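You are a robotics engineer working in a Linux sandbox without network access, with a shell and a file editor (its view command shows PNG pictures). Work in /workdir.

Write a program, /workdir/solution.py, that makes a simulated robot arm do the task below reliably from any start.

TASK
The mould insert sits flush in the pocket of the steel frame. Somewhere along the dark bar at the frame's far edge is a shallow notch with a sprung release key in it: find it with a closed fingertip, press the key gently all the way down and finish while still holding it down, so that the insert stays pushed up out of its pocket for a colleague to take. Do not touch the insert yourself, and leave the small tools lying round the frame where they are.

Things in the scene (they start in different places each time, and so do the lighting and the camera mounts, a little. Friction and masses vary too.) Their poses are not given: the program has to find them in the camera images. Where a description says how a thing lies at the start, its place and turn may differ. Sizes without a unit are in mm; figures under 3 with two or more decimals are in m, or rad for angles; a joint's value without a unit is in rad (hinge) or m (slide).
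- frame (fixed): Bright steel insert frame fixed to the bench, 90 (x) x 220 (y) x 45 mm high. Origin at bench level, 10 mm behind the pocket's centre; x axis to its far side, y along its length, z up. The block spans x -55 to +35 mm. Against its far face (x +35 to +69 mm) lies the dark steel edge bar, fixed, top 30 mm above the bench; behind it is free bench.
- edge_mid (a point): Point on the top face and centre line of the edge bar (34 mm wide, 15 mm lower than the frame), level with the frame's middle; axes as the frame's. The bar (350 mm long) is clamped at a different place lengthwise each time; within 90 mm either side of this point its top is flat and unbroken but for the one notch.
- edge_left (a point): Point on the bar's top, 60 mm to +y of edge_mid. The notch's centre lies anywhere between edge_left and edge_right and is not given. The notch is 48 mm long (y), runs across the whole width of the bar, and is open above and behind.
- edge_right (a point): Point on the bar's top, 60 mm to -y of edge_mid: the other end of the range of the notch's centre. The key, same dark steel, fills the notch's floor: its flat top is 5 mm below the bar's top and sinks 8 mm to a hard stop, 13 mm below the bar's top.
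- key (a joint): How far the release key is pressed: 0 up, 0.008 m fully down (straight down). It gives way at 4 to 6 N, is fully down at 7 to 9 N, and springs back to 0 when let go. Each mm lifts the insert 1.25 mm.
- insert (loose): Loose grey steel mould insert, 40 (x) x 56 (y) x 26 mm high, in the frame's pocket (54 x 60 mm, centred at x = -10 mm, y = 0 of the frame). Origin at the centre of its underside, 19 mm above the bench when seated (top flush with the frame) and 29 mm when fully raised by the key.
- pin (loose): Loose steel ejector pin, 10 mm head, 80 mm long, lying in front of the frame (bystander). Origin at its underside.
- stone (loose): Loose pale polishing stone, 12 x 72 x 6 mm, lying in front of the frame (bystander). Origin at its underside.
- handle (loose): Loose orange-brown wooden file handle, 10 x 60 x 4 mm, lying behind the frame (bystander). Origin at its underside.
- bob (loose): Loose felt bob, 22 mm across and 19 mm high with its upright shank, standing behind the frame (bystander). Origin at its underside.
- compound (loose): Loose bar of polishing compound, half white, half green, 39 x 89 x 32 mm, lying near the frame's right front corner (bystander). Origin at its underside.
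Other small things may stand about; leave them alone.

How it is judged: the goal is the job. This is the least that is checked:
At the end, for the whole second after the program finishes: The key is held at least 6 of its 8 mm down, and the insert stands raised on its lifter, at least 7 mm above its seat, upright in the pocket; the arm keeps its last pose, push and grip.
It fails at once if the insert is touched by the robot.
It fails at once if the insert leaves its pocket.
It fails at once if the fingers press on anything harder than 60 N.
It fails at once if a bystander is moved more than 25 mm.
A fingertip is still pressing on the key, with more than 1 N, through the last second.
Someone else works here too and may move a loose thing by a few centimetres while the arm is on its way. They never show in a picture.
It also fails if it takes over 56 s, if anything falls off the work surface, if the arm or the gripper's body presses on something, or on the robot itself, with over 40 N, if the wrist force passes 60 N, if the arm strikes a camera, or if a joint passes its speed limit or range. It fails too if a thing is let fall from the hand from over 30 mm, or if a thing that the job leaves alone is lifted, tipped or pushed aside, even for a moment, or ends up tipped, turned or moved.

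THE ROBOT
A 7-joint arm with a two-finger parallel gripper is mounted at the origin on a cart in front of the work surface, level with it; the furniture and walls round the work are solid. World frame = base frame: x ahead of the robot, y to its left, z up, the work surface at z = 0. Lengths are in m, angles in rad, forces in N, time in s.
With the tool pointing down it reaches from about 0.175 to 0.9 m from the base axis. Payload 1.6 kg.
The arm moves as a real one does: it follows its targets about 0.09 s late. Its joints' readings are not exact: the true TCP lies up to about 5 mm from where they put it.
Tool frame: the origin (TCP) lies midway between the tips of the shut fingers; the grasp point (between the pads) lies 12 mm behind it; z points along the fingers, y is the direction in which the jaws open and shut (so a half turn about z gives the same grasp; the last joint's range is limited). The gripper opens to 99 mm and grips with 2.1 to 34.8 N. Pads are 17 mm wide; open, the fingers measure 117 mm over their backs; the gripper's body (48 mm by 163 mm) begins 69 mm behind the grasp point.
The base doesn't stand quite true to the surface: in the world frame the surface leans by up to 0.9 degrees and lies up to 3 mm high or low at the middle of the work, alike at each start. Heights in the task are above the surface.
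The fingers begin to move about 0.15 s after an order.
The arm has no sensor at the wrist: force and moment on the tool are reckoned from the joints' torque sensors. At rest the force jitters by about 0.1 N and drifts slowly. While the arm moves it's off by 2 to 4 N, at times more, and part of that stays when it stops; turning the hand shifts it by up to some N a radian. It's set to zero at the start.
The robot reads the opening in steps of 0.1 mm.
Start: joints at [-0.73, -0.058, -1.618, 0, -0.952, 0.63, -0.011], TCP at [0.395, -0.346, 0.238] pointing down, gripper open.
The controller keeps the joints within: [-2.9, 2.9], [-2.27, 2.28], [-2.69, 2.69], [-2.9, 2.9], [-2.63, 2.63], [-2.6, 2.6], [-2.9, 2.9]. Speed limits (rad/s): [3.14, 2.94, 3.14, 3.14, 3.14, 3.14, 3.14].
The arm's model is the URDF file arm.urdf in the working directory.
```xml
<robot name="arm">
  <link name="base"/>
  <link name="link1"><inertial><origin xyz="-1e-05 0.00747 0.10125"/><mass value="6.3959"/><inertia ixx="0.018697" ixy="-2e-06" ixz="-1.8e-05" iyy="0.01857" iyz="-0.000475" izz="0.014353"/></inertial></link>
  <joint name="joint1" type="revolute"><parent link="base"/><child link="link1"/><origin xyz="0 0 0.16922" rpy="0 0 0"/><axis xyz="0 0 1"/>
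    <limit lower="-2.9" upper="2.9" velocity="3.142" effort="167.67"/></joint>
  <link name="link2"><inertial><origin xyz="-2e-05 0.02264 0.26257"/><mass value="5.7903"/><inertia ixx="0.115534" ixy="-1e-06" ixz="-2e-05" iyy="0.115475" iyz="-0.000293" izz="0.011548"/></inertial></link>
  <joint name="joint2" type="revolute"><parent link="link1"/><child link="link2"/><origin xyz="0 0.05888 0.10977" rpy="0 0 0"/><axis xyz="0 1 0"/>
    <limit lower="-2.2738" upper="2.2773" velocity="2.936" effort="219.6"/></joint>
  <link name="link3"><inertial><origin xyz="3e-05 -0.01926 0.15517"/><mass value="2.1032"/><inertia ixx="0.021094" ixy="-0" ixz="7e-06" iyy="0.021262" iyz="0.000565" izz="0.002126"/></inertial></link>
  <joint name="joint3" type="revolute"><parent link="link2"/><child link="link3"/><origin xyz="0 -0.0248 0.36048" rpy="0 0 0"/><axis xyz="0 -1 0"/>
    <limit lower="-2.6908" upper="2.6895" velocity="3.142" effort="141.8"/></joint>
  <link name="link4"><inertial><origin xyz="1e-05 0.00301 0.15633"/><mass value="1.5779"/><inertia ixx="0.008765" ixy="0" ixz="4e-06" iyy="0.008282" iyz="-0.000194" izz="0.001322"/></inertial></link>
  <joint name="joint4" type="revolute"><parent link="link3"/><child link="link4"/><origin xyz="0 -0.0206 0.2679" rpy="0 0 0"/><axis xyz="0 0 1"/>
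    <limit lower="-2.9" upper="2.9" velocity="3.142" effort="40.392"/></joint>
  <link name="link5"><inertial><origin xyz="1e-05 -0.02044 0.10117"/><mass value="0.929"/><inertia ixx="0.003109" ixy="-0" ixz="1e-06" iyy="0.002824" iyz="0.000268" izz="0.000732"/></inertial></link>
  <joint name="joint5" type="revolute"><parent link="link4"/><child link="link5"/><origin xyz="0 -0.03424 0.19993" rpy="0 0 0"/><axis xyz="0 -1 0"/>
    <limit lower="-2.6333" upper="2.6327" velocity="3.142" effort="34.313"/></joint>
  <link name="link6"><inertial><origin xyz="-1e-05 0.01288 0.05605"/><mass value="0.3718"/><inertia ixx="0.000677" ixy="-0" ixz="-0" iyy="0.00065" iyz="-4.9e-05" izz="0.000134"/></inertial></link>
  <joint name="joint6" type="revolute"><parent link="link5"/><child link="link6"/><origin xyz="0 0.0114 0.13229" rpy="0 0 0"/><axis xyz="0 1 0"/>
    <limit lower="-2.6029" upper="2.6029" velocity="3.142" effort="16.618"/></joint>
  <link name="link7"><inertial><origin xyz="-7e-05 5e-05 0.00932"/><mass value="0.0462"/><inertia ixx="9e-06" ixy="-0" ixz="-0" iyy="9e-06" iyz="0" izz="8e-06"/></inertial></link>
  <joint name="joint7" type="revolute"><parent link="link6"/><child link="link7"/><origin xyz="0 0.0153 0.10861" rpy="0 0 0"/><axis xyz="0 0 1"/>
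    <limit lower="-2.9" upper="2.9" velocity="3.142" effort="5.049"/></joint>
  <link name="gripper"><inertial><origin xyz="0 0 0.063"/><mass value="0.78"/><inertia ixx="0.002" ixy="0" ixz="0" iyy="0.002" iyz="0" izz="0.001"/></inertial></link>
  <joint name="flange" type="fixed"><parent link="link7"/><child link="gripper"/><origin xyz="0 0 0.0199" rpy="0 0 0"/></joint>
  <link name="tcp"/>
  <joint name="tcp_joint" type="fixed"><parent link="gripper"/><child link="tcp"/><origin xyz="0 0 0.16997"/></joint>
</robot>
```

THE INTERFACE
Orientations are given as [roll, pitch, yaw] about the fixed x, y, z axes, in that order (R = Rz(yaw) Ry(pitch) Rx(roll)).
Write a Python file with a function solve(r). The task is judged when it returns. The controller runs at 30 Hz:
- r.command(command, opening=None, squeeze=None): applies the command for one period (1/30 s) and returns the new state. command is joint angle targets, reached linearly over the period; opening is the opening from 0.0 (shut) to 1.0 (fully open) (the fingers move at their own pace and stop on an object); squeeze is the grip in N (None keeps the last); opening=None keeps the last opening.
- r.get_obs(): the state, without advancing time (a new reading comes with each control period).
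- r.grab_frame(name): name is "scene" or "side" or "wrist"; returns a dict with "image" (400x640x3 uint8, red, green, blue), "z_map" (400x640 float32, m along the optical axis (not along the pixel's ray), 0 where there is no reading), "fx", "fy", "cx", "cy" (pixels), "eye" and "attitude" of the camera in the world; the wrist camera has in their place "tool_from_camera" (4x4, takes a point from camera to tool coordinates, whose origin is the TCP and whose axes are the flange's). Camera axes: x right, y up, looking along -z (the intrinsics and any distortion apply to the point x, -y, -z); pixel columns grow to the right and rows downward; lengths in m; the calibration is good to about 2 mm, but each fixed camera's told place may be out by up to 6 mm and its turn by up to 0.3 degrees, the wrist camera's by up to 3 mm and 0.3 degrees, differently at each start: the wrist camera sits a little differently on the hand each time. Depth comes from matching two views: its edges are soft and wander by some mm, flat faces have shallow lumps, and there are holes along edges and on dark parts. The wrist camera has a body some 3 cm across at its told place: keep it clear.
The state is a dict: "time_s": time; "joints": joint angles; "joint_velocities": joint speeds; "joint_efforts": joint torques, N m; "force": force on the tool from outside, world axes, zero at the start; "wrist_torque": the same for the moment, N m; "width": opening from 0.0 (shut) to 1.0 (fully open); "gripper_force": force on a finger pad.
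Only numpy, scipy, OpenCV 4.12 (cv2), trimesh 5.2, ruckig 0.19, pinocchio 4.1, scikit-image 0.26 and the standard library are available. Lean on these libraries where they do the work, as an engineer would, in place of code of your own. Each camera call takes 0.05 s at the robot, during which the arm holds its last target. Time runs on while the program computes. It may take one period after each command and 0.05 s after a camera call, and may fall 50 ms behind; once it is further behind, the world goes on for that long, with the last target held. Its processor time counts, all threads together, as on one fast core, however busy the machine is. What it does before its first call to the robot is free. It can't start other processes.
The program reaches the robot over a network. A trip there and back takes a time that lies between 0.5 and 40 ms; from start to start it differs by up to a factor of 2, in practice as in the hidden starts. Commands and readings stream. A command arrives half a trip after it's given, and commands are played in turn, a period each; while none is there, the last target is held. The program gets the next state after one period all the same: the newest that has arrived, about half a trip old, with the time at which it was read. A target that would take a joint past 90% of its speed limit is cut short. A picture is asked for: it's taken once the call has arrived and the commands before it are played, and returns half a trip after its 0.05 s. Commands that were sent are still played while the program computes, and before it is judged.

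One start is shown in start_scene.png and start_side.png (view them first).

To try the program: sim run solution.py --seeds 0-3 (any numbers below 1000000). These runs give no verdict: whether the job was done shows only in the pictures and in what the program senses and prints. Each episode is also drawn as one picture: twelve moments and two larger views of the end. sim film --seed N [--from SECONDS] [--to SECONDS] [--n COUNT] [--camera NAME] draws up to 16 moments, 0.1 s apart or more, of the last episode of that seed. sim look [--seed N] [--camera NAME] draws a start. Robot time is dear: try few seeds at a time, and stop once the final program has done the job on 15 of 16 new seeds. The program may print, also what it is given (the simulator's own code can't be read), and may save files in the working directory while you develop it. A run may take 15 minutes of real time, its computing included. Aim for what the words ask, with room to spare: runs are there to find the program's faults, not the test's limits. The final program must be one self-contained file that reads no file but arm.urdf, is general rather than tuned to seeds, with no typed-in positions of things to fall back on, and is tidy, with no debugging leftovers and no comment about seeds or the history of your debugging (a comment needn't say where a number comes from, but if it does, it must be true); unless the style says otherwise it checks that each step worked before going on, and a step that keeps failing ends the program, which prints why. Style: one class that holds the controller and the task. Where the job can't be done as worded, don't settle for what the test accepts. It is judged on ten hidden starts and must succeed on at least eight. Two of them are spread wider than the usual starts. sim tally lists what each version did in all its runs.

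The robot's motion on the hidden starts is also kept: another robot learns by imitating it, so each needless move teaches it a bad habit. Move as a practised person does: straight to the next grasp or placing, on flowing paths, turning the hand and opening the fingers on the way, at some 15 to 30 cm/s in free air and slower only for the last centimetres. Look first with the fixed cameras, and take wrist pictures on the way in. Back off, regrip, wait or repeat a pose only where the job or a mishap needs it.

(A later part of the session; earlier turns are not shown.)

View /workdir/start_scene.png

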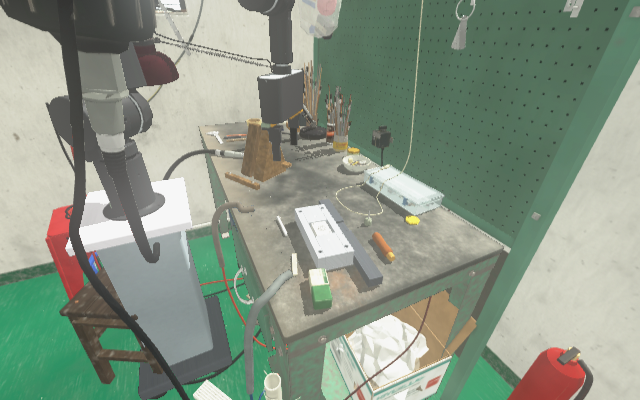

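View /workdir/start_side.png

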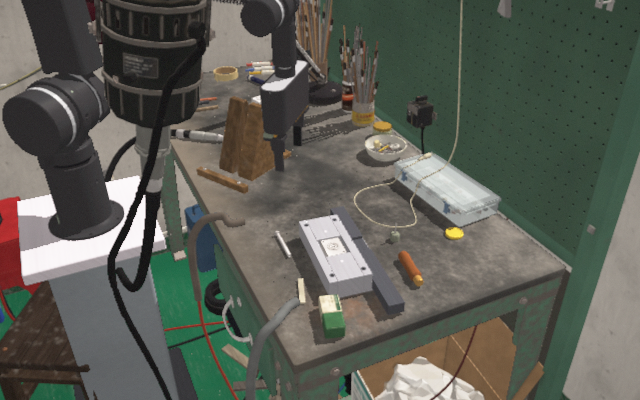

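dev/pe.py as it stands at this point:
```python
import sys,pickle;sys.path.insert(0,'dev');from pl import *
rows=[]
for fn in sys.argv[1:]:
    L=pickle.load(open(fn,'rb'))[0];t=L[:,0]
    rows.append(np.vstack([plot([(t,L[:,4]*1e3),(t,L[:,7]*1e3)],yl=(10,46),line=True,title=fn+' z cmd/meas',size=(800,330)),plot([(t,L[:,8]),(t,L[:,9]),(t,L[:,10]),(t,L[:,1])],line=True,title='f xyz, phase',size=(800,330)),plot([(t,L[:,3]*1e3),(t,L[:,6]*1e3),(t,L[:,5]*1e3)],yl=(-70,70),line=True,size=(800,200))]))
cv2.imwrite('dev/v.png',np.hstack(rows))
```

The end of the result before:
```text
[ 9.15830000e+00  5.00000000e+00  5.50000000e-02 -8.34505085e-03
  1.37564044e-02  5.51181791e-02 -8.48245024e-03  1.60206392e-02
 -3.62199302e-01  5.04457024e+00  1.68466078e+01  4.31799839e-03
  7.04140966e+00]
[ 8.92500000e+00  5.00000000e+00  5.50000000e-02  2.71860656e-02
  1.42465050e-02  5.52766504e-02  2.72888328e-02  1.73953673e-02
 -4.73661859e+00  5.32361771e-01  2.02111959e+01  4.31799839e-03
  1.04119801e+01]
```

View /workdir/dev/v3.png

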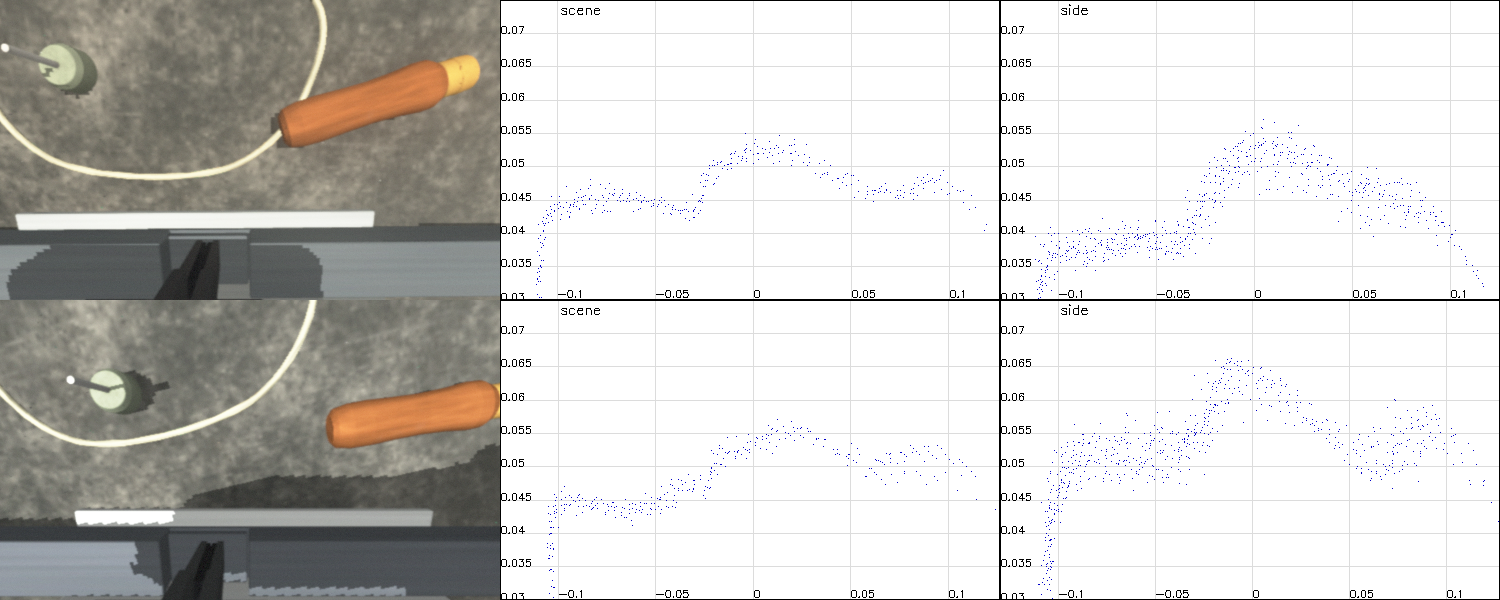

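```bash
cd /workdir; cat > solution.py <<'E'
"""Find the release key in the edge bar with a closed fingertip and hold it down.

The cameras locate the frame and suggest where on the bar to start. The fingertip
lands there, slides under light force until it drops into the notch, and presses
the key to its stop. Positions are in the insert frame's own axes unless named
"world"; units are m, s, N and rad.
"""
from collections import deque

import cv2
import numpy as np
import pinocchio as pin
import ruckig
from scipy.spatial.transform import Rotation

DT = 1 / 30
FIXED_CAMERAS = ("scene", "side")
ATTEMPTS = 3

# The workpiece.
FRAME_SIZE = np.array([0.090, 0.220])
FRAME_TOP = 0.045
POCKET_X = -0.010           # also the middle of the block
BAR_X = 0.052
BAR_TOP = 0.030
BAR_FLAT = 0.090            # the bar is flat this far either side of the middle
NOTCH_RANGE = 0.060
NOTCH_LENGTH = 0.048
NOTCH_DEPTH = 0.005
STOP_DEPTH = 0.013          # the key's hard stop, below the bar's top

# The fingertip's path.
TRACK_X = BAR_X + 0.003     # a little behind the centre line, clear of the frame's wall
LEAD_IN = 0.009             # land this far short of where the notch appears to begin
HOVER = 0.008               # the slow descent begins this far above the bar
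VIEW_POINT = np.array([0.0, 0.0, 0.16])     # the wrist camera sees the whole frame from here
TOOL_AXES = np.diag([-1.0, 1.0, -1.0])      # pointing down, jaws along the bar, camera behind it
TRAVEL_SPEED = 0.25
TOUCH_SPEED = 0.010
SLIDE_SPEED = 0.030
SLIDE_ACCELERATION = 0.15

# Forces.
SQUEEZE = 20.0
TOUCH_FORCE = 3.0
SLIDE_FORCE = 5.0
HOLD_FORCE = 14.0           # the key needs up to 9 N, and the reading may be 4 N out
ABORT_FORCE = 30.0
ADMITTANCE = 0.0015         # m/s of descent per N of force still wanted


class StepFailed(Exception):
    """A step did not have the effect it should have."""


class KeyPresser:
    def __init__(self, robot):
        self.robot = robot
        self.model = pin.buildModelFromUrdf("arm.urdf")
        self.data = self.model.createData()
        self.tcp = self.model.getFrameId("tcp")
        self.state = robot.get_obs()
        self.joint_target = np.array(self.state["joints"])
        self.frame = None           # pose of the insert frame in the world
        self.notch_hint = None      # y at which the wrist camera saw a dip in the bar
        self.fixed_views = {}       # camera -> (frame pose, insert height) as it first saw them
        self.target = None          # commanded fingertip position
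        self.slide_speed = 0.0
        self.force_zero = np.zeros(3)
        self.forces = deque(maxlen=12)
        self.heights = deque(maxlen=12)

    # ---------------------------------------------------------------- the task

    def run(self):
        try:
            self.survey()
        except StepFailed as why:
            print(f"Stopped: {why}.")
            return
        for attempt in range(1, ATTEMPTS + 1):
            try:
                if attempt > 1 or self.notch_hint is None:
                    self.look_closer()
                direction = self.approach()
                bar_level = self.touch_down()
                key_y = self.slide_into_notch(direction, bar_level)
                self.press_key(key_y, bar_level)
                self.check_insert()
                print("Done: holding the key down with the insert raised.")
                return
            except StepFailed as why:
                print(f"Attempt {attempt} failed: {why}.")
        self.withdraw()
        print(f"Stopped: the key could not be pressed in {ATTEMPTS} attempts.")

    def survey(self):
        """Locate the frame from where the arm stands, with all three cameras."""
        for camera in FIXED_CAMERAS:
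            points = self.point_cloud(camera)
            pose = self.find_frame(points, cell=0.005, tolerance=0.025)
            if pose is not None:
                self.fixed_views[camera] = pose, self.insert_height(points, pose)
                if self.frame is None:
                    self.frame = pose
        self.look_with_wrist()
        if self.frame is None:
            raise StepFailed("no camera shows the frame")

    def look_closer(self):
        """Take a wrist picture from above the frame, when the earlier ones did not do."""
        self.withdraw()
        for _ in range(5):          # let the arm catch up, so that the camera's pose is known
            self.step()
        if not self.look_with_wrist():
            raise StepFailed("the wrist camera does not show the frame")

    def withdraw(self):
        """Go to the view point, rising first if the fingertip is down at the bar."""
        start = self.commanded_pose().translation
        corner = np.array([start[0], start[1], max(start[2], VIEW_POINT[2])])
        self.glide(corner, VIEW_POINT, end_speed=0.0, guarded=False)

    def approach(self):
        """Sweep down to just above the bar, shutting the fingers; return the way to slide."""
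        if self.notch_hint is None:
            direction, y = 1.0, -BAR_FLAT
        else:
            direction = np.copysign(1.0, self.notch_hint)
            y = self.notch_hint - direction * (NOTCH_LENGTH / 2 + LEAD_IN)
        goal = np.array([TRACK_X, y, BAR_TOP + HOVER])
        self.glide(goal + [0.0, 0.0, 0.09], goal, end_speed=TOUCH_SPEED)
        if self.state["width"] > 0.05:
            raise StepFailed("the fingers did not shut")
        return direction

    def touch_down(self):
        """Descend until the force rises and the fingertip stops; return the bar's level."""
        while self.target[2] > BAR_TOP - HOVER:
            self.force_zero = np.median(list(self.forces)[:-3], axis=0)
            self.target[2] -= TOUCH_SPEED * DT
            self.step()
            halted = self.heights[-2] - self.heights[-1] < 0.5 * TOUCH_SPEED * DT
            if halted and self.force()[2] > TOUCH_FORCE:
                self.slide_speed = 0.0
                return self.heights[-1]
        raise StepFailed("the fingertip did not meet the bar")

    def slide_into_notch(self, direction, bar_level):
        """Slide along the bar until the fingertip drops; return the y at which to press."""
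        end = direction * (NOTCH_RANGE + NOTCH_LENGTH / 2)
        brink = self.tip()[1]
        while abs(end - self.target[1]) > 0.001:
            self.feel(end, SLIDE_FORCE)
            _, y, z = self.tip()
            drop = bar_level - z
            if drop < 0.2 * NOTCH_DEPTH:
                brink = y
            if drop < -0.5 * NOTCH_DEPTH:
                raise StepFailed("the fingertip lost touch with the bar")
            if drop > 0.4 * NOTCH_DEPTH:
                # At the brink the whole fingertip was already past the notch's edge.
                middle = brink + direction * 0.3 * NOTCH_LENGTH
                print(f"Felt the notch at y = {1e3 * middle:.0f} mm.")
                return direction * max(direction * middle, direction * self.target[1])
        raise StepFailed("the fingertip felt no notch along the bar")

    def press_key(self, key_y, bar_level):
        """Press until the fingertip stands still under the holding force, at the stop's depth."""
        for _ in range(round(5.0 / DT)):
            self.feel(key_y, HOLD_FORCE)
            depth = bar_level - self.heights[-1]
            if depth > STOP_DEPTH + 0.004:
                raise StepFailed("the fingertip went past the key")
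            push = np.mean([f[2] for f in list(self.forces)[-4:]]) - self.force_zero[2]
            if np.ptp(list(self.heights)[-8:]) < 0.00015 and push > HOLD_FORCE - 1.0:
                if depth < STOP_DEPTH - 0.0015:
                    raise StepFailed(f"the fingertip stuck {1e3 * depth:.1f} mm below the bar")
                print(f"Key at its stop, {1e3 * depth:.1f} mm below the bar, under {push:.1f} N.")
                return
        raise StepFailed("the key did not come to rest")

    def check_insert(self):
        """Confirm in the fixed cameras that the insert stands higher than it did."""
        rises = np.array([self.insert_height(self.point_cloud(camera), pose) - seated
                          for camera, (pose, seated) in self.fixed_views.items()])
        rises = rises[np.isfinite(rises)]
        if rises.size == 0:
            print("The fixed cameras do not show the insert; going by the key's depth.")
        elif rises.max() < 0.003:
            raise StepFailed("the insert did not rise")
        else:
            print(f"The insert is seen to have risen by about {1e3 * rises.mean():.0f} mm.")

    # ------------------------------------------------------------------ seeing

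    def point_cloud(self, camera):
        """World points from one depth picture that lie within reach and near the bench."""
        shot = self.robot.grab_frame(camera)
        if camera == "wrist":
            eye = self.tool_pose(self.state["joints"]) * pin.SE3(shot["tool_from_camera"])
        else:
            eye = pin.SE3(Rotation.from_euler("xyz", shot["attitude"]).as_matrix(),
                          np.asarray(shot["eye"]))
        row, column = np.nonzero(shot["z_map"] > 0)
        rays = np.column_stack([(column - shot["cx"]) / shot["fx"],
                                (shot["cy"] - row) / shot["fy"], -np.ones(len(row))])
        points = (rays * shot["z_map"][row, column, None]) @ eye.rotation.T + eye.translation
        x, y, z = points.T
        return points[(z > -0.03) & (z < 0.08) & (x > 0.175) & (x * x + y * y < 0.9 ** 2)]

    def look_with_wrist(self):
        """Refine the frame's pose and look for the notch; return whether the frame was seen."""
        points = self.point_cloud("wrist")
        pose = self.find_frame(points, cell=0.003, tolerance=0.008)
        if pose is None:
            return False
        self.frame = pose
        self.notch_hint = self.find_dip(self.to_local(points, pose))
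        return True

    @staticmethod
    def to_local(points, pose):
        return (points - pose.translation) @ pose.rotation

    @staticmethod
    def fit_bench(points):
        """Coefficients (a, b, c) of the bench plane z = a x + b y + c."""
        sample = points[::max(1, len(points) // 4000)]
        design, z = np.column_stack([sample[:, :2], np.ones(len(sample))]), sample[:, 2]
        plane = np.array([0.0, 0.0, np.percentile(z, 40)])
        for band in (0.012, 0.008, 0.005, 0.003):
            near = abs(z - design @ plane) < band
            plane = np.linalg.lstsq(design[near], z[near], rcond=None)[0]
        return plane

    @staticmethod
    def patches(xy, cell, min_area):
        """Split plane points into connected patches, leaving out specks and thin strands."""
        if len(xy) == 0:
            return []
        i, j = ((xy - xy.min(axis=0)) / cell).astype(int).T + 3
        grid = np.zeros((i.max() + 4, j.max() + 4), np.uint8)
        grid[i, j] = 1
        for operation in (cv2.MORPH_CLOSE, cv2.MORPH_OPEN):
            grid = cv2.morphologyEx(grid, operation, np.ones((3, 3), np.uint8))
        count, labels, stats, _ = cv2.connectedComponentsWithStats(grid)
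        return [xy[labels[i, j] == k] for k in range(1, count)
                if stats[k, cv2.CC_STAT_AREA] * cell ** 2 > min_area]

    def find_frame(self, points, cell, tolerance):
        """Pose of the plateau that has the frame's size and the bar beside it, or None."""
        if len(points) < 1000:
            return None
        plane = self.fit_bench(points)
        up = np.array([-plane[0], -plane[1], 1.0])
        tilt = Rotation.align_vectors([up], [[0.0, 0.0, 1.0]])[0]
        top = points[abs(points @ up - plane[2] - FRAME_TOP) < 0.007, :2]
        for patch in self.patches(top, cell, 0.5 * FRAME_SIZE.prod()):
            middle, size, angle = cv2.minAreaRect(patch.astype(np.float32))
            if np.abs(np.sort(size) - FRAME_SIZE).max() > tolerance:
                continue
            across = np.radians(angle) + (np.pi / 2 if size[0] > size[1] else 0.0)
            foot = np.array([*middle, plane @ [*middle, 1.0]])
            for yaw in (across, across + np.pi):
                axes = (tilt * Rotation.from_euler("z", yaw)).as_matrix()
                pose = pin.SE3(axes, foot - POCKET_X * axes[:, 0])
                z = self.bar_strip(self.to_local(points, pose))[:, 2]
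                if len(z) > 20 and np.mean(abs(z - BAR_TOP) < 0.009) > 0.6:
                    return pose
        return None

    @staticmethod
    def bar_strip(local):
        """The points along the bar's centre line, over its flat stretch."""
        return local[(abs(local[:, 0] - BAR_X) < 0.009) & (abs(local[:, 1]) < BAR_FLAT)]

    def find_dip(self, local):
        """y of the notch-long stretch of the bar that looks lower than the rest, or None."""
        _, y, z = self.bar_strip(local).T
        low = z < np.percentile(z, 65) - NOTCH_DEPTH / 2
        centres = np.arange(-NOTCH_RANGE - 0.004, NOTCH_RANGE + 0.004, 0.001)
        inside = abs(y - centres[:, None]) < NOTCH_LENGTH / 2
        best = np.argmax(inside @ np.where(low, 1.0, -1.0))
        dip = y[inside[best] & low]
        if len(dip) < 0.7 * max(inside[best].sum(), 50) or np.ptp(dip) < 0.8 * NOTCH_LENGTH:
            return None
        return centres[best]

    def insert_height(self, points, pose):
        """Height of the insert's top over the frame's top at either end; NaN if hidden."""
        x, y, z = self.to_local(points, pose).T
        insert = (abs(x - POCKET_X) < 0.014) & (abs(y) < 0.020)
        ends = [(abs(x - POCKET_X) < 0.025) & (abs(y - end) < 0.015) for end in (-0.075, 0.075)]
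        if min(part.sum() for part in (insert, *ends)) < 10:
            return np.nan
        return np.median(z[insert]) - np.mean([np.median(z[end]) for end in ends])

    # ------------------------------------------------------ moving and feeling

    def tool_pose(self, joints):
        """World pose of the fingertip at these joint angles."""
        pin.framesForwardKinematics(self.model, self.data, np.asarray(joints))
        return self.data.oMf[self.tcp].copy()

    def commanded_pose(self):
        return self.frame.actInv(self.tool_pose(self.joint_target))

    def tip(self):
        """Measured position of the fingertip."""
        return self.frame.actInv(self.tool_pose(self.state["joints"])).translation

    def force(self):
        """Force on the fingertip, less what was read in free air just before touching."""
        return self.forces[-1] - self.force_zero

    def step(self, axes=TOOL_AXES, guarded=True):
        """Command the fingertip to self.target for one period, with the fingers shut."""
        goal = self.frame * pin.SE3(axes, self.target)
        joints = self.joint_target
        for _ in range(3):
            pose = self.tool_pose(joints)
            error = np.concatenate([goal.translation - pose.translation,
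                                    pin.log3(goal.rotation @ pose.rotation.T)])
            jacobian = pin.computeFrameJacobian(self.model, self.data, joints, self.tcp,
                                                pin.LOCAL_WORLD_ALIGNED)
            joints = joints + np.linalg.lstsq(jacobian, error, rcond=1e-3)[0]
        self.joint_target = np.clip(joints, self.model.lowerPositionLimit + 0.05,
                                    self.model.upperPositionLimit - 0.05)
        self.state = self.robot.command(self.joint_target, opening=0.0, squeeze=SQUEEZE)
        self.forces.append(self.state["force"] @ self.frame.rotation)
        self.heights.append(self.tip()[2])
        if guarded and np.linalg.norm(self.force()) > ABORT_FORCE:
            raise StepFailed("the hand met an unexpected force")

    def glide(self, corner, goal, end_speed, guarded=True):
        """Follow one curve that rounds `corner` to `goal`, turning the hand on the way."""
        start = self.commanded_pose()
        u = np.linspace(0.0, 1.0, 400)[:, None]
        curve = (1 - u) ** 2 * start.translation + 2 * u * (1 - u) * corner + u ** 2 * goal
        arc = np.append(0.0, np.cumsum(np.linalg.norm(np.diff(curve, axis=0), axis=1)))
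        turn = pin.log3(TOOL_AXES @ start.rotation.T)

        # Two synchronised axes: distance along the curve, and the share of the turn made.
        timing = ruckig.InputParameter(2)
        timing.current_position = [0.0, 0.0]
        timing.target_position = [arc[-1], 1.0]
        timing.target_velocity = [end_speed, 0.0]
        timing.max_velocity = [TRAVEL_SPEED, 1.5 / max(np.linalg.norm(turn), 1.0)]
        timing.max_acceleration = [0.6, 4.0]
        timing.max_jerk = [3.0, 20.0]
        trajectory = ruckig.Trajectory(2)
        ruckig.Ruckig(2).calculate(timing, trajectory)

        for t in np.arange(trajectory.duration, 0.0, -DT)[::-1]:
            distance, share = trajectory.at_time(t)[0]
            self.target = np.array([np.interp(distance, arc, axis) for axis in curve.T])
            self.step(pin.exp3(share * turn) @ start.rotation, guarded)

    def feel(self, y_goal, push):
        """One period of moving along the bar towards y_goal while pressing down with `push`."""
        wanted = np.clip(6.0 * (y_goal - self.target[1]), -SLIDE_SPEED, SLIDE_SPEED)
        change = SLIDE_ACCELERATION * DT
        self.slide_speed += np.clip(wanted - self.slide_speed, -change, change)
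        descent = np.clip(ADMITTANCE * (push - self.force()[2]), -TOUCH_SPEED, TOUCH_SPEED)
        self.target += np.array([0.0, self.slide_speed, -descent]) * DT
        self.step()


def solve(r):
    KeyPresser(r).run()
E
cat > dev/hook.py <<'E'

import pickle,os
class Dbg(KeyPresser):
    log=[]
    def step(self,*a,**k):
        try: super().step(*a,**k)
        finally: self.log.append([self.state['time_s'],0,*self.target,*self.tip(),*self.forces[-1],self.state['width']])
    def approach(self):
        print('hint',self.notch_hint,'frame',self.frame.translation.round(3),np.degrees(pin.rpy.matrixToRpy(self.frame.rotation)).round(1),list(self.fixed_views),self.robot.get_obs()['time_s']);return super().approach()
    def touch_down(self):
        z=super().touch_down();print('bar',round(z*1e3,1),self.force_zero.round(1));return z
#MOD
def solve(r):
    k=Dbg(r);k.run()
    for i in range(30):k.step()
    pickle.dump((np.array(k.log),),open('/workdir/dev/l_%d.pkl'%round(k.frame.translation[0]*1e5),'wb'))
E
cat solution.py dev/hook.py > dev/t.py; sim run dev/t.py --seeds 4-6;python3 dev/pe.py $(ls dev/l_*|head -3)
```

View /workdir/dev/v.png

```text
seed 4: ran (7.83 s)
  peaks (forces smoothed over 0.04 s; joint_speed as a share of its limit): {'wrist_N': 18.87, 'joint_speed': 0.17}
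  printed:
    hint -0.01599999999999996 frame [ 0.546 -0.32  -0.004] [ -0.    0.2 -14. ] ['scene', 'side'] 0.1917
    bar 30.7 [1.5 1.8 1.2]
    Felt the notch at y = -14 mm.
    Key at its stop, 13.6 mm below the bar, under 16.2 N.
    The insert is seen to have risen by about 9 mm.
    Done: holding the key down with the insert raised.
seed 5: ran (7.62 s)
  peaks (forces smoothed over 0.04 s; joint_speed as a share of its limit): {'wrist_N': 18.85, 'joint_speed': 0.15}
  printed:
    hint -0.013999999999999957 frame [ 0.478 -0.33  -0.002] [ -0.1   0.2 -10.8] ['scene', 'side'] 0.1833
    bar 29.7 [ 0.3 -1.9  1.8]
    Felt the notch at y = -10 mm.
    Key at its stop, 13.6 mm below the bar, under 16.3 N.
    The insert is seen to have risen by about 10 mm.
    Done: holding the key down with the insert raised.
seed 6: ran (8.32 s)
  peaks (forces smoothed over 0.04 s; joint_speed as a share of its limit): {'wrist_N': 17.45, 'joint_speed': 0.16}
  printed:
    hint 0.015000000000000069 frame [ 0.506 -0.296  0.002] [ 0.   0.2 -8.5] ['scene', 'side'] 0.1833
    bar 24.8 [-1.4 -0.4  1.3]
    Felt the notch at y = 18 mm.
    Key at its stop, 13.2 mm below the bar, under 16.1 N.
    The insert is seen to have risen by about 9 mm.
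    Done: holding the key down with the insert raised.
seed 4 drawn, picture: /workdir/pics/film_9_4.png
seed 5 drawn, picture: /workdir/pics/film_9_5.png
seed 6 drawn, picture: /workdir/pics/film_9_6.png
3 run
```

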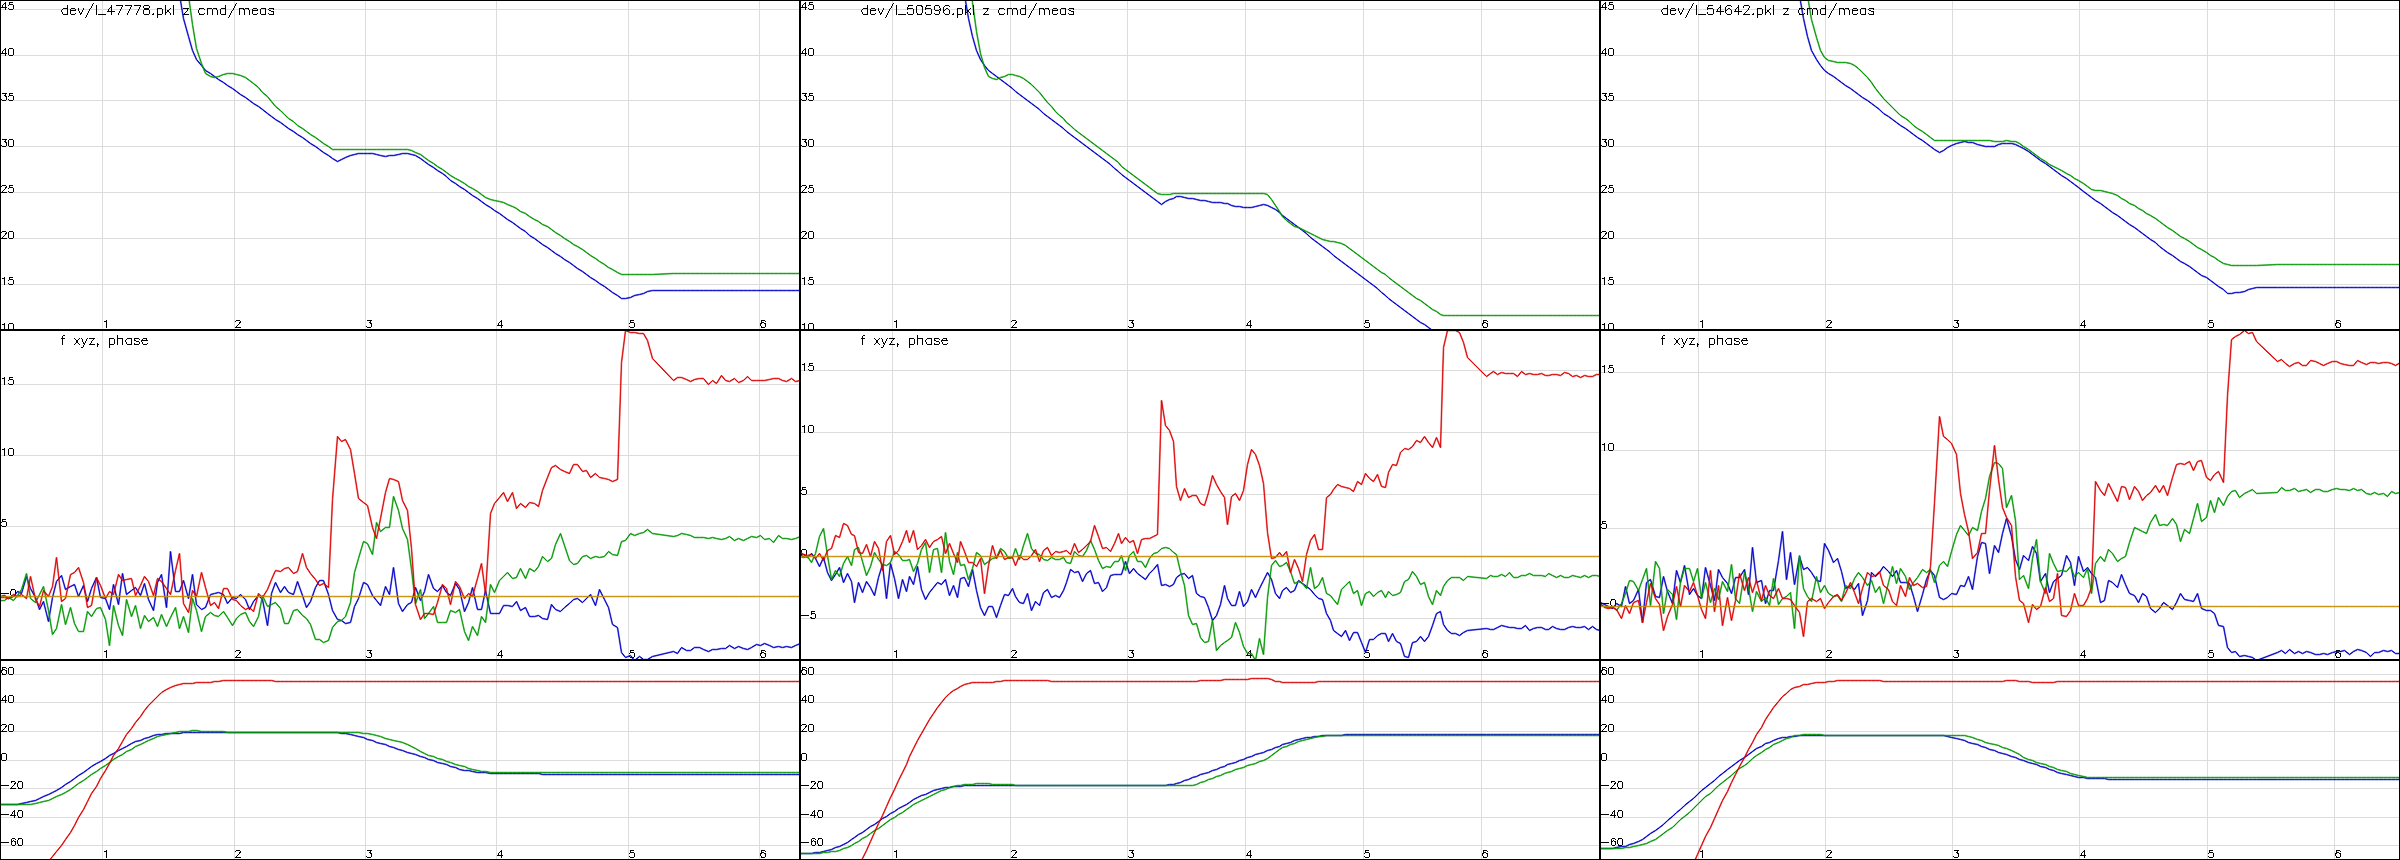

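```bash
cd /workdir; python3 - <<'E'
s=open('solution.py').read()
s=s.replace("HOVER = 0.008               # the slow descent begins this far above the bar","HOVER = 0.011               # the slow descent begins this far above the bar\nOVERREACH = 0.014           # and is given up this far below where its top was seen")
s=s.replace("BAR_TOP - HOVER:","BAR_TOP - OVERREACH:")
s=s.replace("TOUCH_SPEED = 0.010\n","TOUCH_SPEED = 0.010\nSEATING_SPEED = 0.004       # for the last millimetre before the key's stop\n")
s=s.replace("""            self.feel(key_y, HOLD_FORCE)
            depth = bar_level - self.heights[-1]
""","""            depth = bar_level - self.heights[-1]
            speed = np.interp(STOP_DEPTH - depth, [0.001, 0.003], [SEATING_SPEED, TOUCH_SPEED])
            self.feel(key_y, HOLD_FORCE, speed)
""")
s=s.replace("self.feel(end, SLIDE_FORCE)","self.feel(end, SLIDE_FORCE, TOUCH_SPEED)").replace("def feel(self, y_goal, push):","def feel(self, y_goal, push, max_descent):").replace("-TOUCH_SPEED, TOUCH_SPEED)","-TOUCH_SPEED, max_descent)")
open('solution.py','w').write(s)
h=open('dev/hook.py').read()
open('dev/tA.py','w').write(s+h.replace('#MOD','    def find_dip(self,l):\n        print("true hint",super().find_dip(l));return None'))
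open('dev/tB.py','w').write(s+h.replace('#MOD','''    n=0
    def check_insert(self):
        self.n+=1
        if self.n==1: raise StepFailed("forced")
        super().check_insert()'''))
E
rm dev/l_*; sim run dev/tA.py --seeds 2; sim run dev/tB.py --seeds 6;python3 dev/pe.py $(ls dev/l_*|head -3)
```

View /workdir/dev/v.png

View /workdir/pics/film_9_6.png

```text
seed 2: ran (12.04 s)
  peaks (forces smoothed over 0.04 s; joint_speed as a share of its limit): {'wrist_N': 18.02, 'joint_speed': 0.18}
  printed:
    true hint 0.02700000000000008
    true hint 0.02700000000000008
    hint None frame [ 0.472 -0.277 -0.002] [ -0.1   0.1 -13.9] ['scene', 'side'] 1.675
    bar 29.6 [ 0.4 -0.2  2.1]
    Felt the notch at y = 29 mm.
    Key at its stop, 12.5 mm below the bar, under 13.4 N.
    The insert is seen to have risen by about 10 mm.
    Done: holding the key down with the insert raised.
seed 2 drawn, picture: /workdir/pics/film_10_2.png
1 run
seed 6: ran (16.04 s)
  peaks (forces smoothed over 0.04 s; joint_speed as a share of its limit): {'wrist_N': 17.54, 'joint_speed': 0.16}
  printed:
    hint 0.015000000000000069 frame [ 0.506 -0.296  0.002] [ 0.   0.2 -8.5] ['scene', 'side'] 0.1833
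    bar 24.8 [-1.1 -1.1  0.6]
    Felt the notch at y = 19 mm.
    Key at its stop, 13.2 mm below the bar, under 13.3 N.
    Attempt 1 failed: forced.
    hint 0.01700000000000007 frame [ 0.507 -0.295  0.002] [ 0.1  0.2 -9. ] ['scene', 'side'] 7.9417
    bar 25.8 [-3.8 -0.2  2. ]
    Felt the notch at y = 18 mm.
    Key at its stop, 13.3 mm below the bar, under 13.3 N.
    The insert is seen to have risen by about 9 mm.
    Done: holding the key down with the insert raised.
seed 6 drawn, picture: /workdir/pics/film_11_6.png
1 run
```

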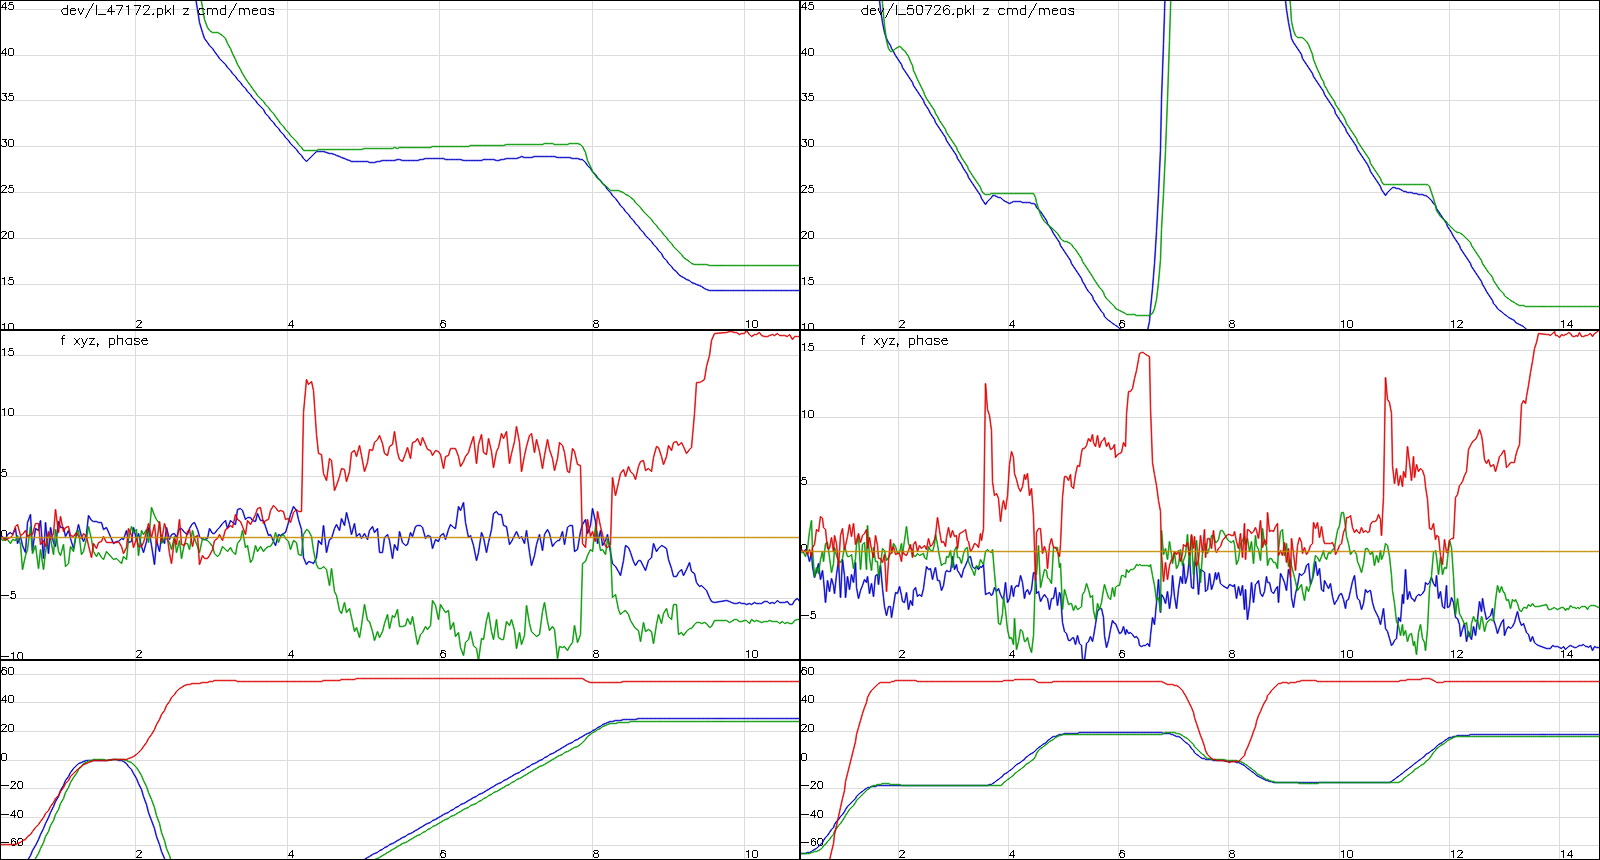

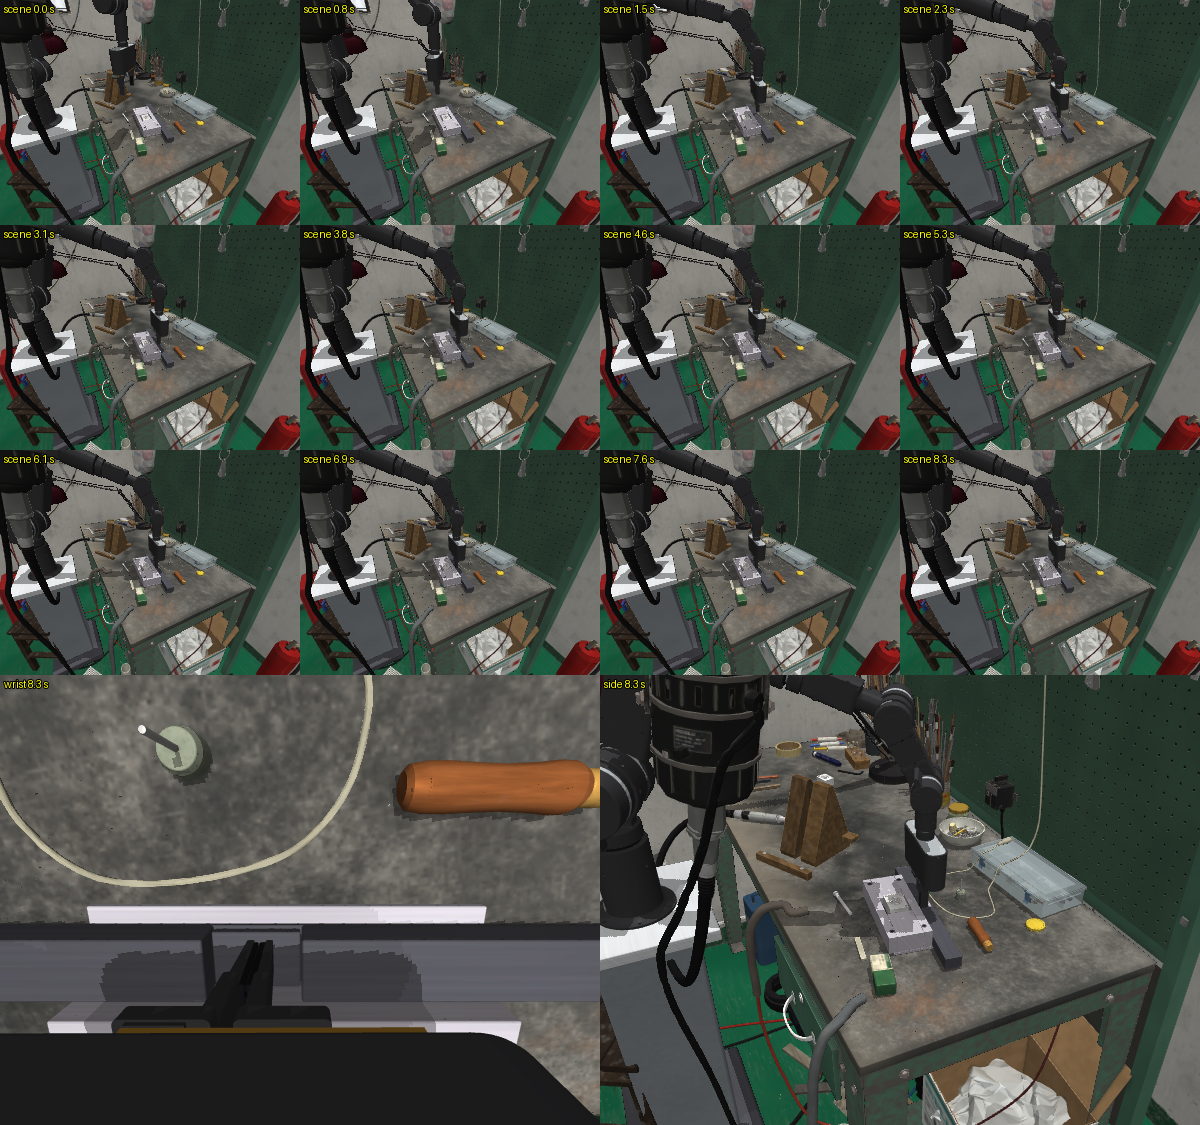

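```bash
cd /workdir; python3 - <<'E'
s=open('solution.py').read()
s=s.replace("key_y = self.slide_into_notch(direction, bar_level)","key_y, bar_level = self.slide_into_notch(direction, bar_level)")
s=s.replace('''"""Slide along the bar until the fingertip drops; return the y at which to press."""''','''"""Slide until the fingertip drops; return the y to press at and the bar's level there."""''')
s=s.replace("""            if drop < 0.2 * NOTCH_DEPTH:
                brink = y
""","""            if abs(drop) < 0.2 * NOTCH_DEPTH:
                brink = y
                bar_level -= 0.05 * drop        # follow the bar's slight slope
""")
s=s.replace("return direction * max(direction * middle, direction * self.target[1])","return direction * max(direction * middle, direction * self.target[1]), bar_level")
open('solution.py','w').write(s)
E
sim run solution.py --seeds 100-107
```

```text
seed 100: ran (7.52 s)
  peaks (forces smoothed over 0.04 s; joint_speed as a share of its limit): {'wrist_N': 16.77, 'joint_speed': 0.17}
  printed:
    Felt the notch at y = 13 mm.
    Key at its stop, 13.1 mm below the bar, under 13.2 N.
    The insert is seen to have risen by about 8 mm.
    Done: holding the key down with the insert raised.
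seed 101: ran (7.69 s)
  peaks (forces smoothed over 0.04 s; joint_speed as a share of its limit): {'wrist_N': 13.96, 'joint_speed': 0.15}
  printed:
    Felt the notch at y = 51 mm.
    Key at its stop, 13.1 mm below the bar, under 13.5 N.
    The insert is seen to have risen by about 10 mm.
    Done: holding the key down with the insert raised.
seed 102: ran (6.84 s)
  peaks (forces smoothed over 0.04 s; joint_speed as a share of its limit): {'wrist_N': 15.78, 'joint_speed': 0.12}
  printed:
    Felt the notch at y = -2 mm.
    Key at its stop, 13.6 mm below the bar, under 13.4 N.
    The insert is seen to have risen by about 10 mm.
    Done: holding the key down with the insert raised.
seed 103: ran (7.21 s)
  peaks (forces smoothed over 0.04 s; joint_speed as a share of its limit): {'wrist_N': 15.06, 'joint_speed': 0.2}
  printed:
    Felt the notch at y = -48 mm.
    Key at its stop, 13.5 mm below the bar, under 13.6 N.
    The insert is seen to have risen by about 10 mm.
    Done: holding the key down with the insert raised.
seed 104: ran (7.57 s)
  peaks (forces smoothed over 0.04 s; joint_speed as a share of its limit): {'wrist_N': 15.99, 'joint_speed': 0.14}
  printed:
    Felt the notch at y = 32 mm.
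    Key at its stop, 13.1 mm below the bar, under 13.0 N.
    The insert is seen to have risen by about 10 mm.
    Done: holding the key down with the insert raised.
seed 105: ran (7.37 s)
  peaks (forces smoothed over 0.04 s; joint_speed as a share of its limit): {'wrist_N': 15.92, 'joint_speed': 0.15}
  printed:
    Felt the notch at y = -32 mm.
    Key at its stop, 13.5 mm below the bar, under 13.1 N.
    The insert is seen to have risen by about 8 mm.
    Done: holding the key down with the insert raised.
seed 106: ran (7.63 s)
  peaks (forces smoothed over 0.04 s; joint_speed as a share of its limit): {'wrist_N': 14.17, 'joint_speed': 0.16}
  printed:
    Felt the notch at y = -40 mm.
    Key at its stop, 13.4 mm below the bar, under 13.3 N.
    The insert is seen to have risen by about 8 mm.
    Done: holding the key down with the insert raised.
seed 107: ran (7.57 s)
  peaks (forces smoothed over 0.04 s; joint_speed as a share of its limit): {'wrist_N': 17.06, 'joint_speed': 0.13}
  printed:
    Felt the notch at y = -47 mm.
    Key at its stop, 13.5 mm below the bar, under 13.2 N.
    The insert is seen to have risen by about 10 mm.
    Done: holding the key down with the insert raised.
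seed 100 drawn, picture: /workdir/pics/film_19_100.png
seed 101 drawn, picture: /workdir/pics/film_19_101.png
seed 102 drawn, picture: /workdir/pics/film_19_102.png
seed 103 drawn, picture: /workdir/pics/film_19_103.png
seed 104 drawn, picture: /workdir/pics/film_19_104.png
seed 105 drawn, picture: /workdir/pics/film_19_105.png
seed 106 drawn, picture: /workdir/pics/film_19_106.png
seed 107 drawn, picture: /workdir/pics/film_19_107.png
8 run
```

```bash
cd /workdir; sim run solution.py --seeds 108-115 | grep -v drawn; sim tally; python3 - <<'E'
import cv2,glob,numpy as np
t=[]
for s in range(100,116):
    im=cv2.imread(glob.glob(f'pics/film_*_{s}.png')[0])
    a=np.hstack([im[860:1060,150:370],im[830:1030,800:1030]]).copy();cv2.putText(a,str(s),(3,15),0,.5,(0,255,255));t.append(a)
cv2.imwrite('dev/v.png',np.vstack([np.hstack(t[i:i+4]) for i in range(0,16,4)]))
E
```

View /workdir/dev/v.png

```text
seed 108: ran (7.27 s)
  peaks (forces smoothed over 0.04 s; joint_speed as a share of its limit): {'wrist_N': 15.78, 'joint_speed': 0.17}
  printed:
    Felt the notch at y = -51 mm.
    Key at its stop, 13.5 mm below the bar, under 13.3 N.
    The insert is seen to have risen by about 11 mm.
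    Done: holding the key down with the insert raised.
seed 109: ran (7.32 s)
  peaks (forces smoothed over 0.04 s; joint_speed as a share of its limit): {'wrist_N': 17.76, 'joint_speed': 0.16}
  printed:
    Felt the notch at y = -30 mm.
    Key at its stop, 13.6 mm below the bar, under 13.2 N.
    The insert is seen to have risen by about 9 mm.
    Done: holding the key down with the insert raised.
seed 110: ran (7.57 s)
  peaks (forces smoothed over 0.04 s; joint_speed as a share of its limit): {'wrist_N': 15.53, 'joint_speed': 0.15}
  printed:
    Felt the notch at y = 46 mm.
    Key at its stop, 13.1 mm below the bar, under 13.2 N.
    The insert is seen to have risen by about 9 mm.
    Done: holding the key down with the insert raised.
seed 111: ran (7.44 s)
  peaks (forces smoothed over 0.04 s; joint_speed as a share of its limit): {'wrist_N': 17.36, 'joint_speed': 0.2}
  printed:
    Felt the notch at y = -46 mm.
    Key at its stop, 13.6 mm below the bar, under 13.1 N.
    The insert is seen to have risen by about 8 mm.
    Done: holding the key down with the insert raised.
seed 112: ran (7.44 s)
  peaks (forces smoothed over 0.04 s; joint_speed as a share of its limit): {'wrist_N': 16.87, 'joint_speed': 0.15}
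  printed:
    Felt the notch at y = 4 mm.
    Key at its stop, 13.5 mm below the bar, under 13.0 N.
    The insert is seen to have risen by about 10 mm.
    Done: holding the key down with the insert raised.
seed 113: ran (7.37 s)
  peaks (forces smoothed over 0.04 s; joint_speed as a share of its limit): {'wrist_N': 14.5, 'joint_speed': 0.18}
  printed:
    Felt the notch at y = 64 mm.
    Key at its stop, 13.0 mm below the bar, under 13.2 N.
    The insert is seen to have risen by about 9 mm.
    Done: holding the key down with the insert raised.
seed 114: ran (7.2 s)
  peaks (forces smoothed over 0.04 s; joint_speed as a share of its limit): {'wrist_N': 14.62, 'joint_speed': 0.2}
  printed:
    Felt the notch at y = 18 mm.
    Key at its stop, 13.1 mm below the bar, under 13.1 N.
    The insert is seen to have risen by about 7 mm.
    Done: holding the key down with the insert raised.
seed 115: ran (6.89 s)
  peaks (forces smoothed over 0.04 s; joint_speed as a share of its limit): {'wrist_N': 16.85, 'joint_speed': 0.19}
  printed:
    Felt the notch at y = -49 mm.
    Key at its stop, 13.6 mm below the bar, under 13.2 N.
    The insert is seen to have risen by about 8 mm.
    Done: holding the key down with the insert raised.
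8 run
version 1, dev/grab.py: 4 runs, on seeds 0-3; peak wrist force 0 N, highest fall 0 mm, largest shift of a thing to be left alone 0 mm
version 2, dev/exp.py: 2 runs, on seeds 1-2; peak wrist force 22 N, highest fall 0 mm, largest shift of a thing to be left alone 0 mm
version 3, dev/t.py: 3 runs, on seeds 4-6; peak wrist force 19 N, highest fall 0 mm, largest shift of a thing to be left alone 0 mm
version 4, dev/tA.py: 1 runs, on seeds 2; peak wrist force 18 N, highest fall 0 mm, largest shift of a thing to be left alone 0 mm
version 5, dev/tB.py: 1 runs, on seeds 6; peak wrist force 18 N, highest fall 0 mm, largest shift of a thing to be left alone 0 mm
version 6, solution.py as it stands: 16 runs, on seeds 100-115; peak wrist force 18 N, highest fall 0 mm, largest shift of a thing to be left alone 0 mm
```

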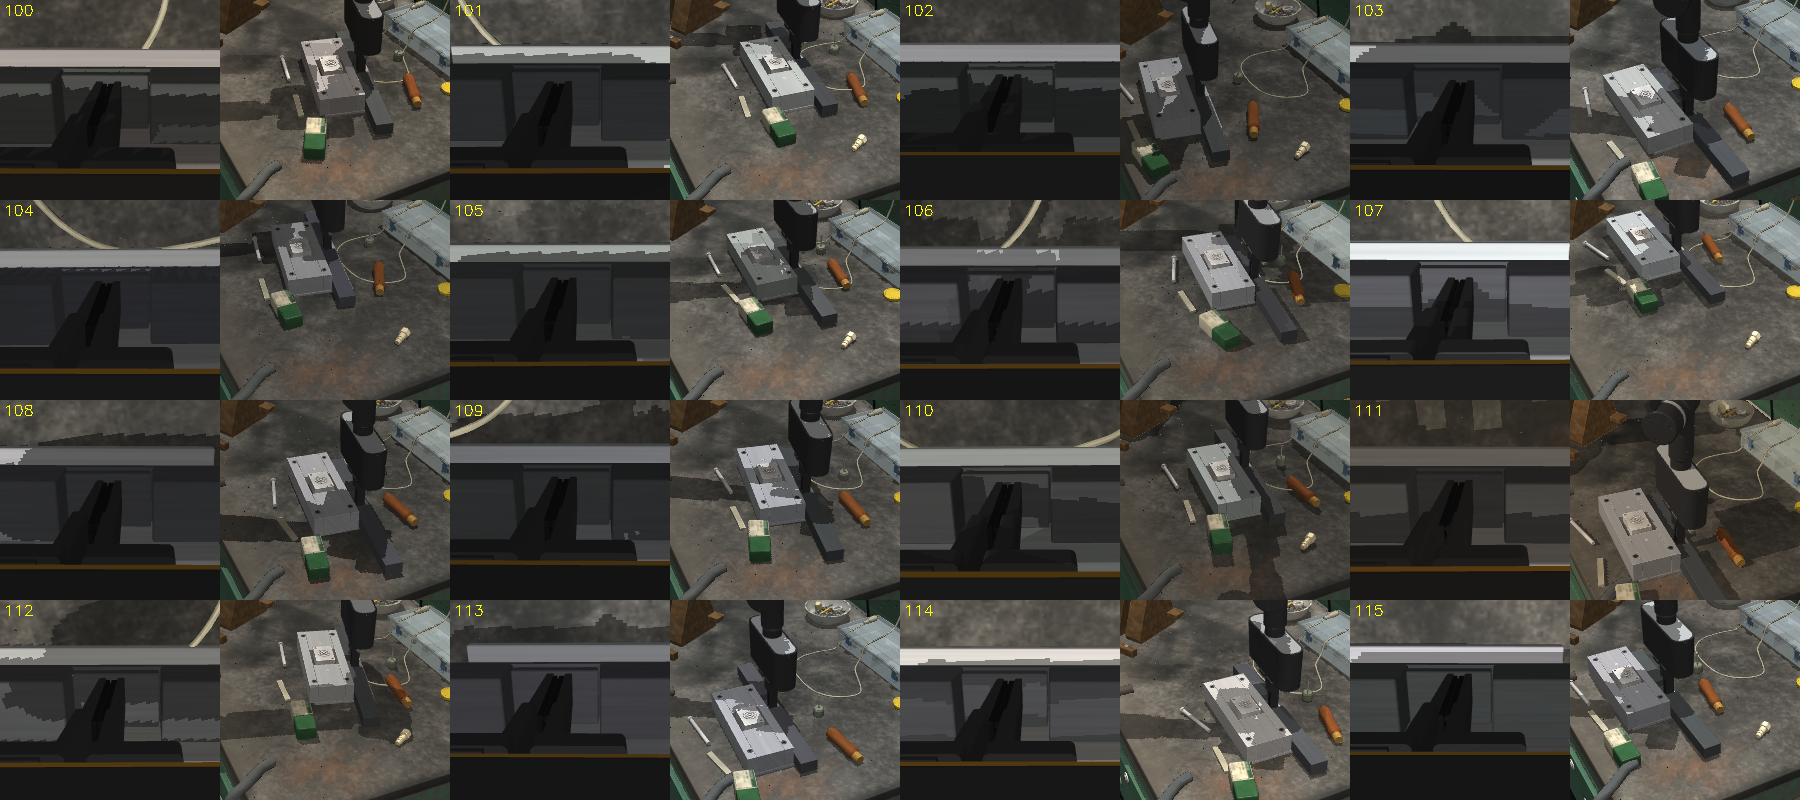

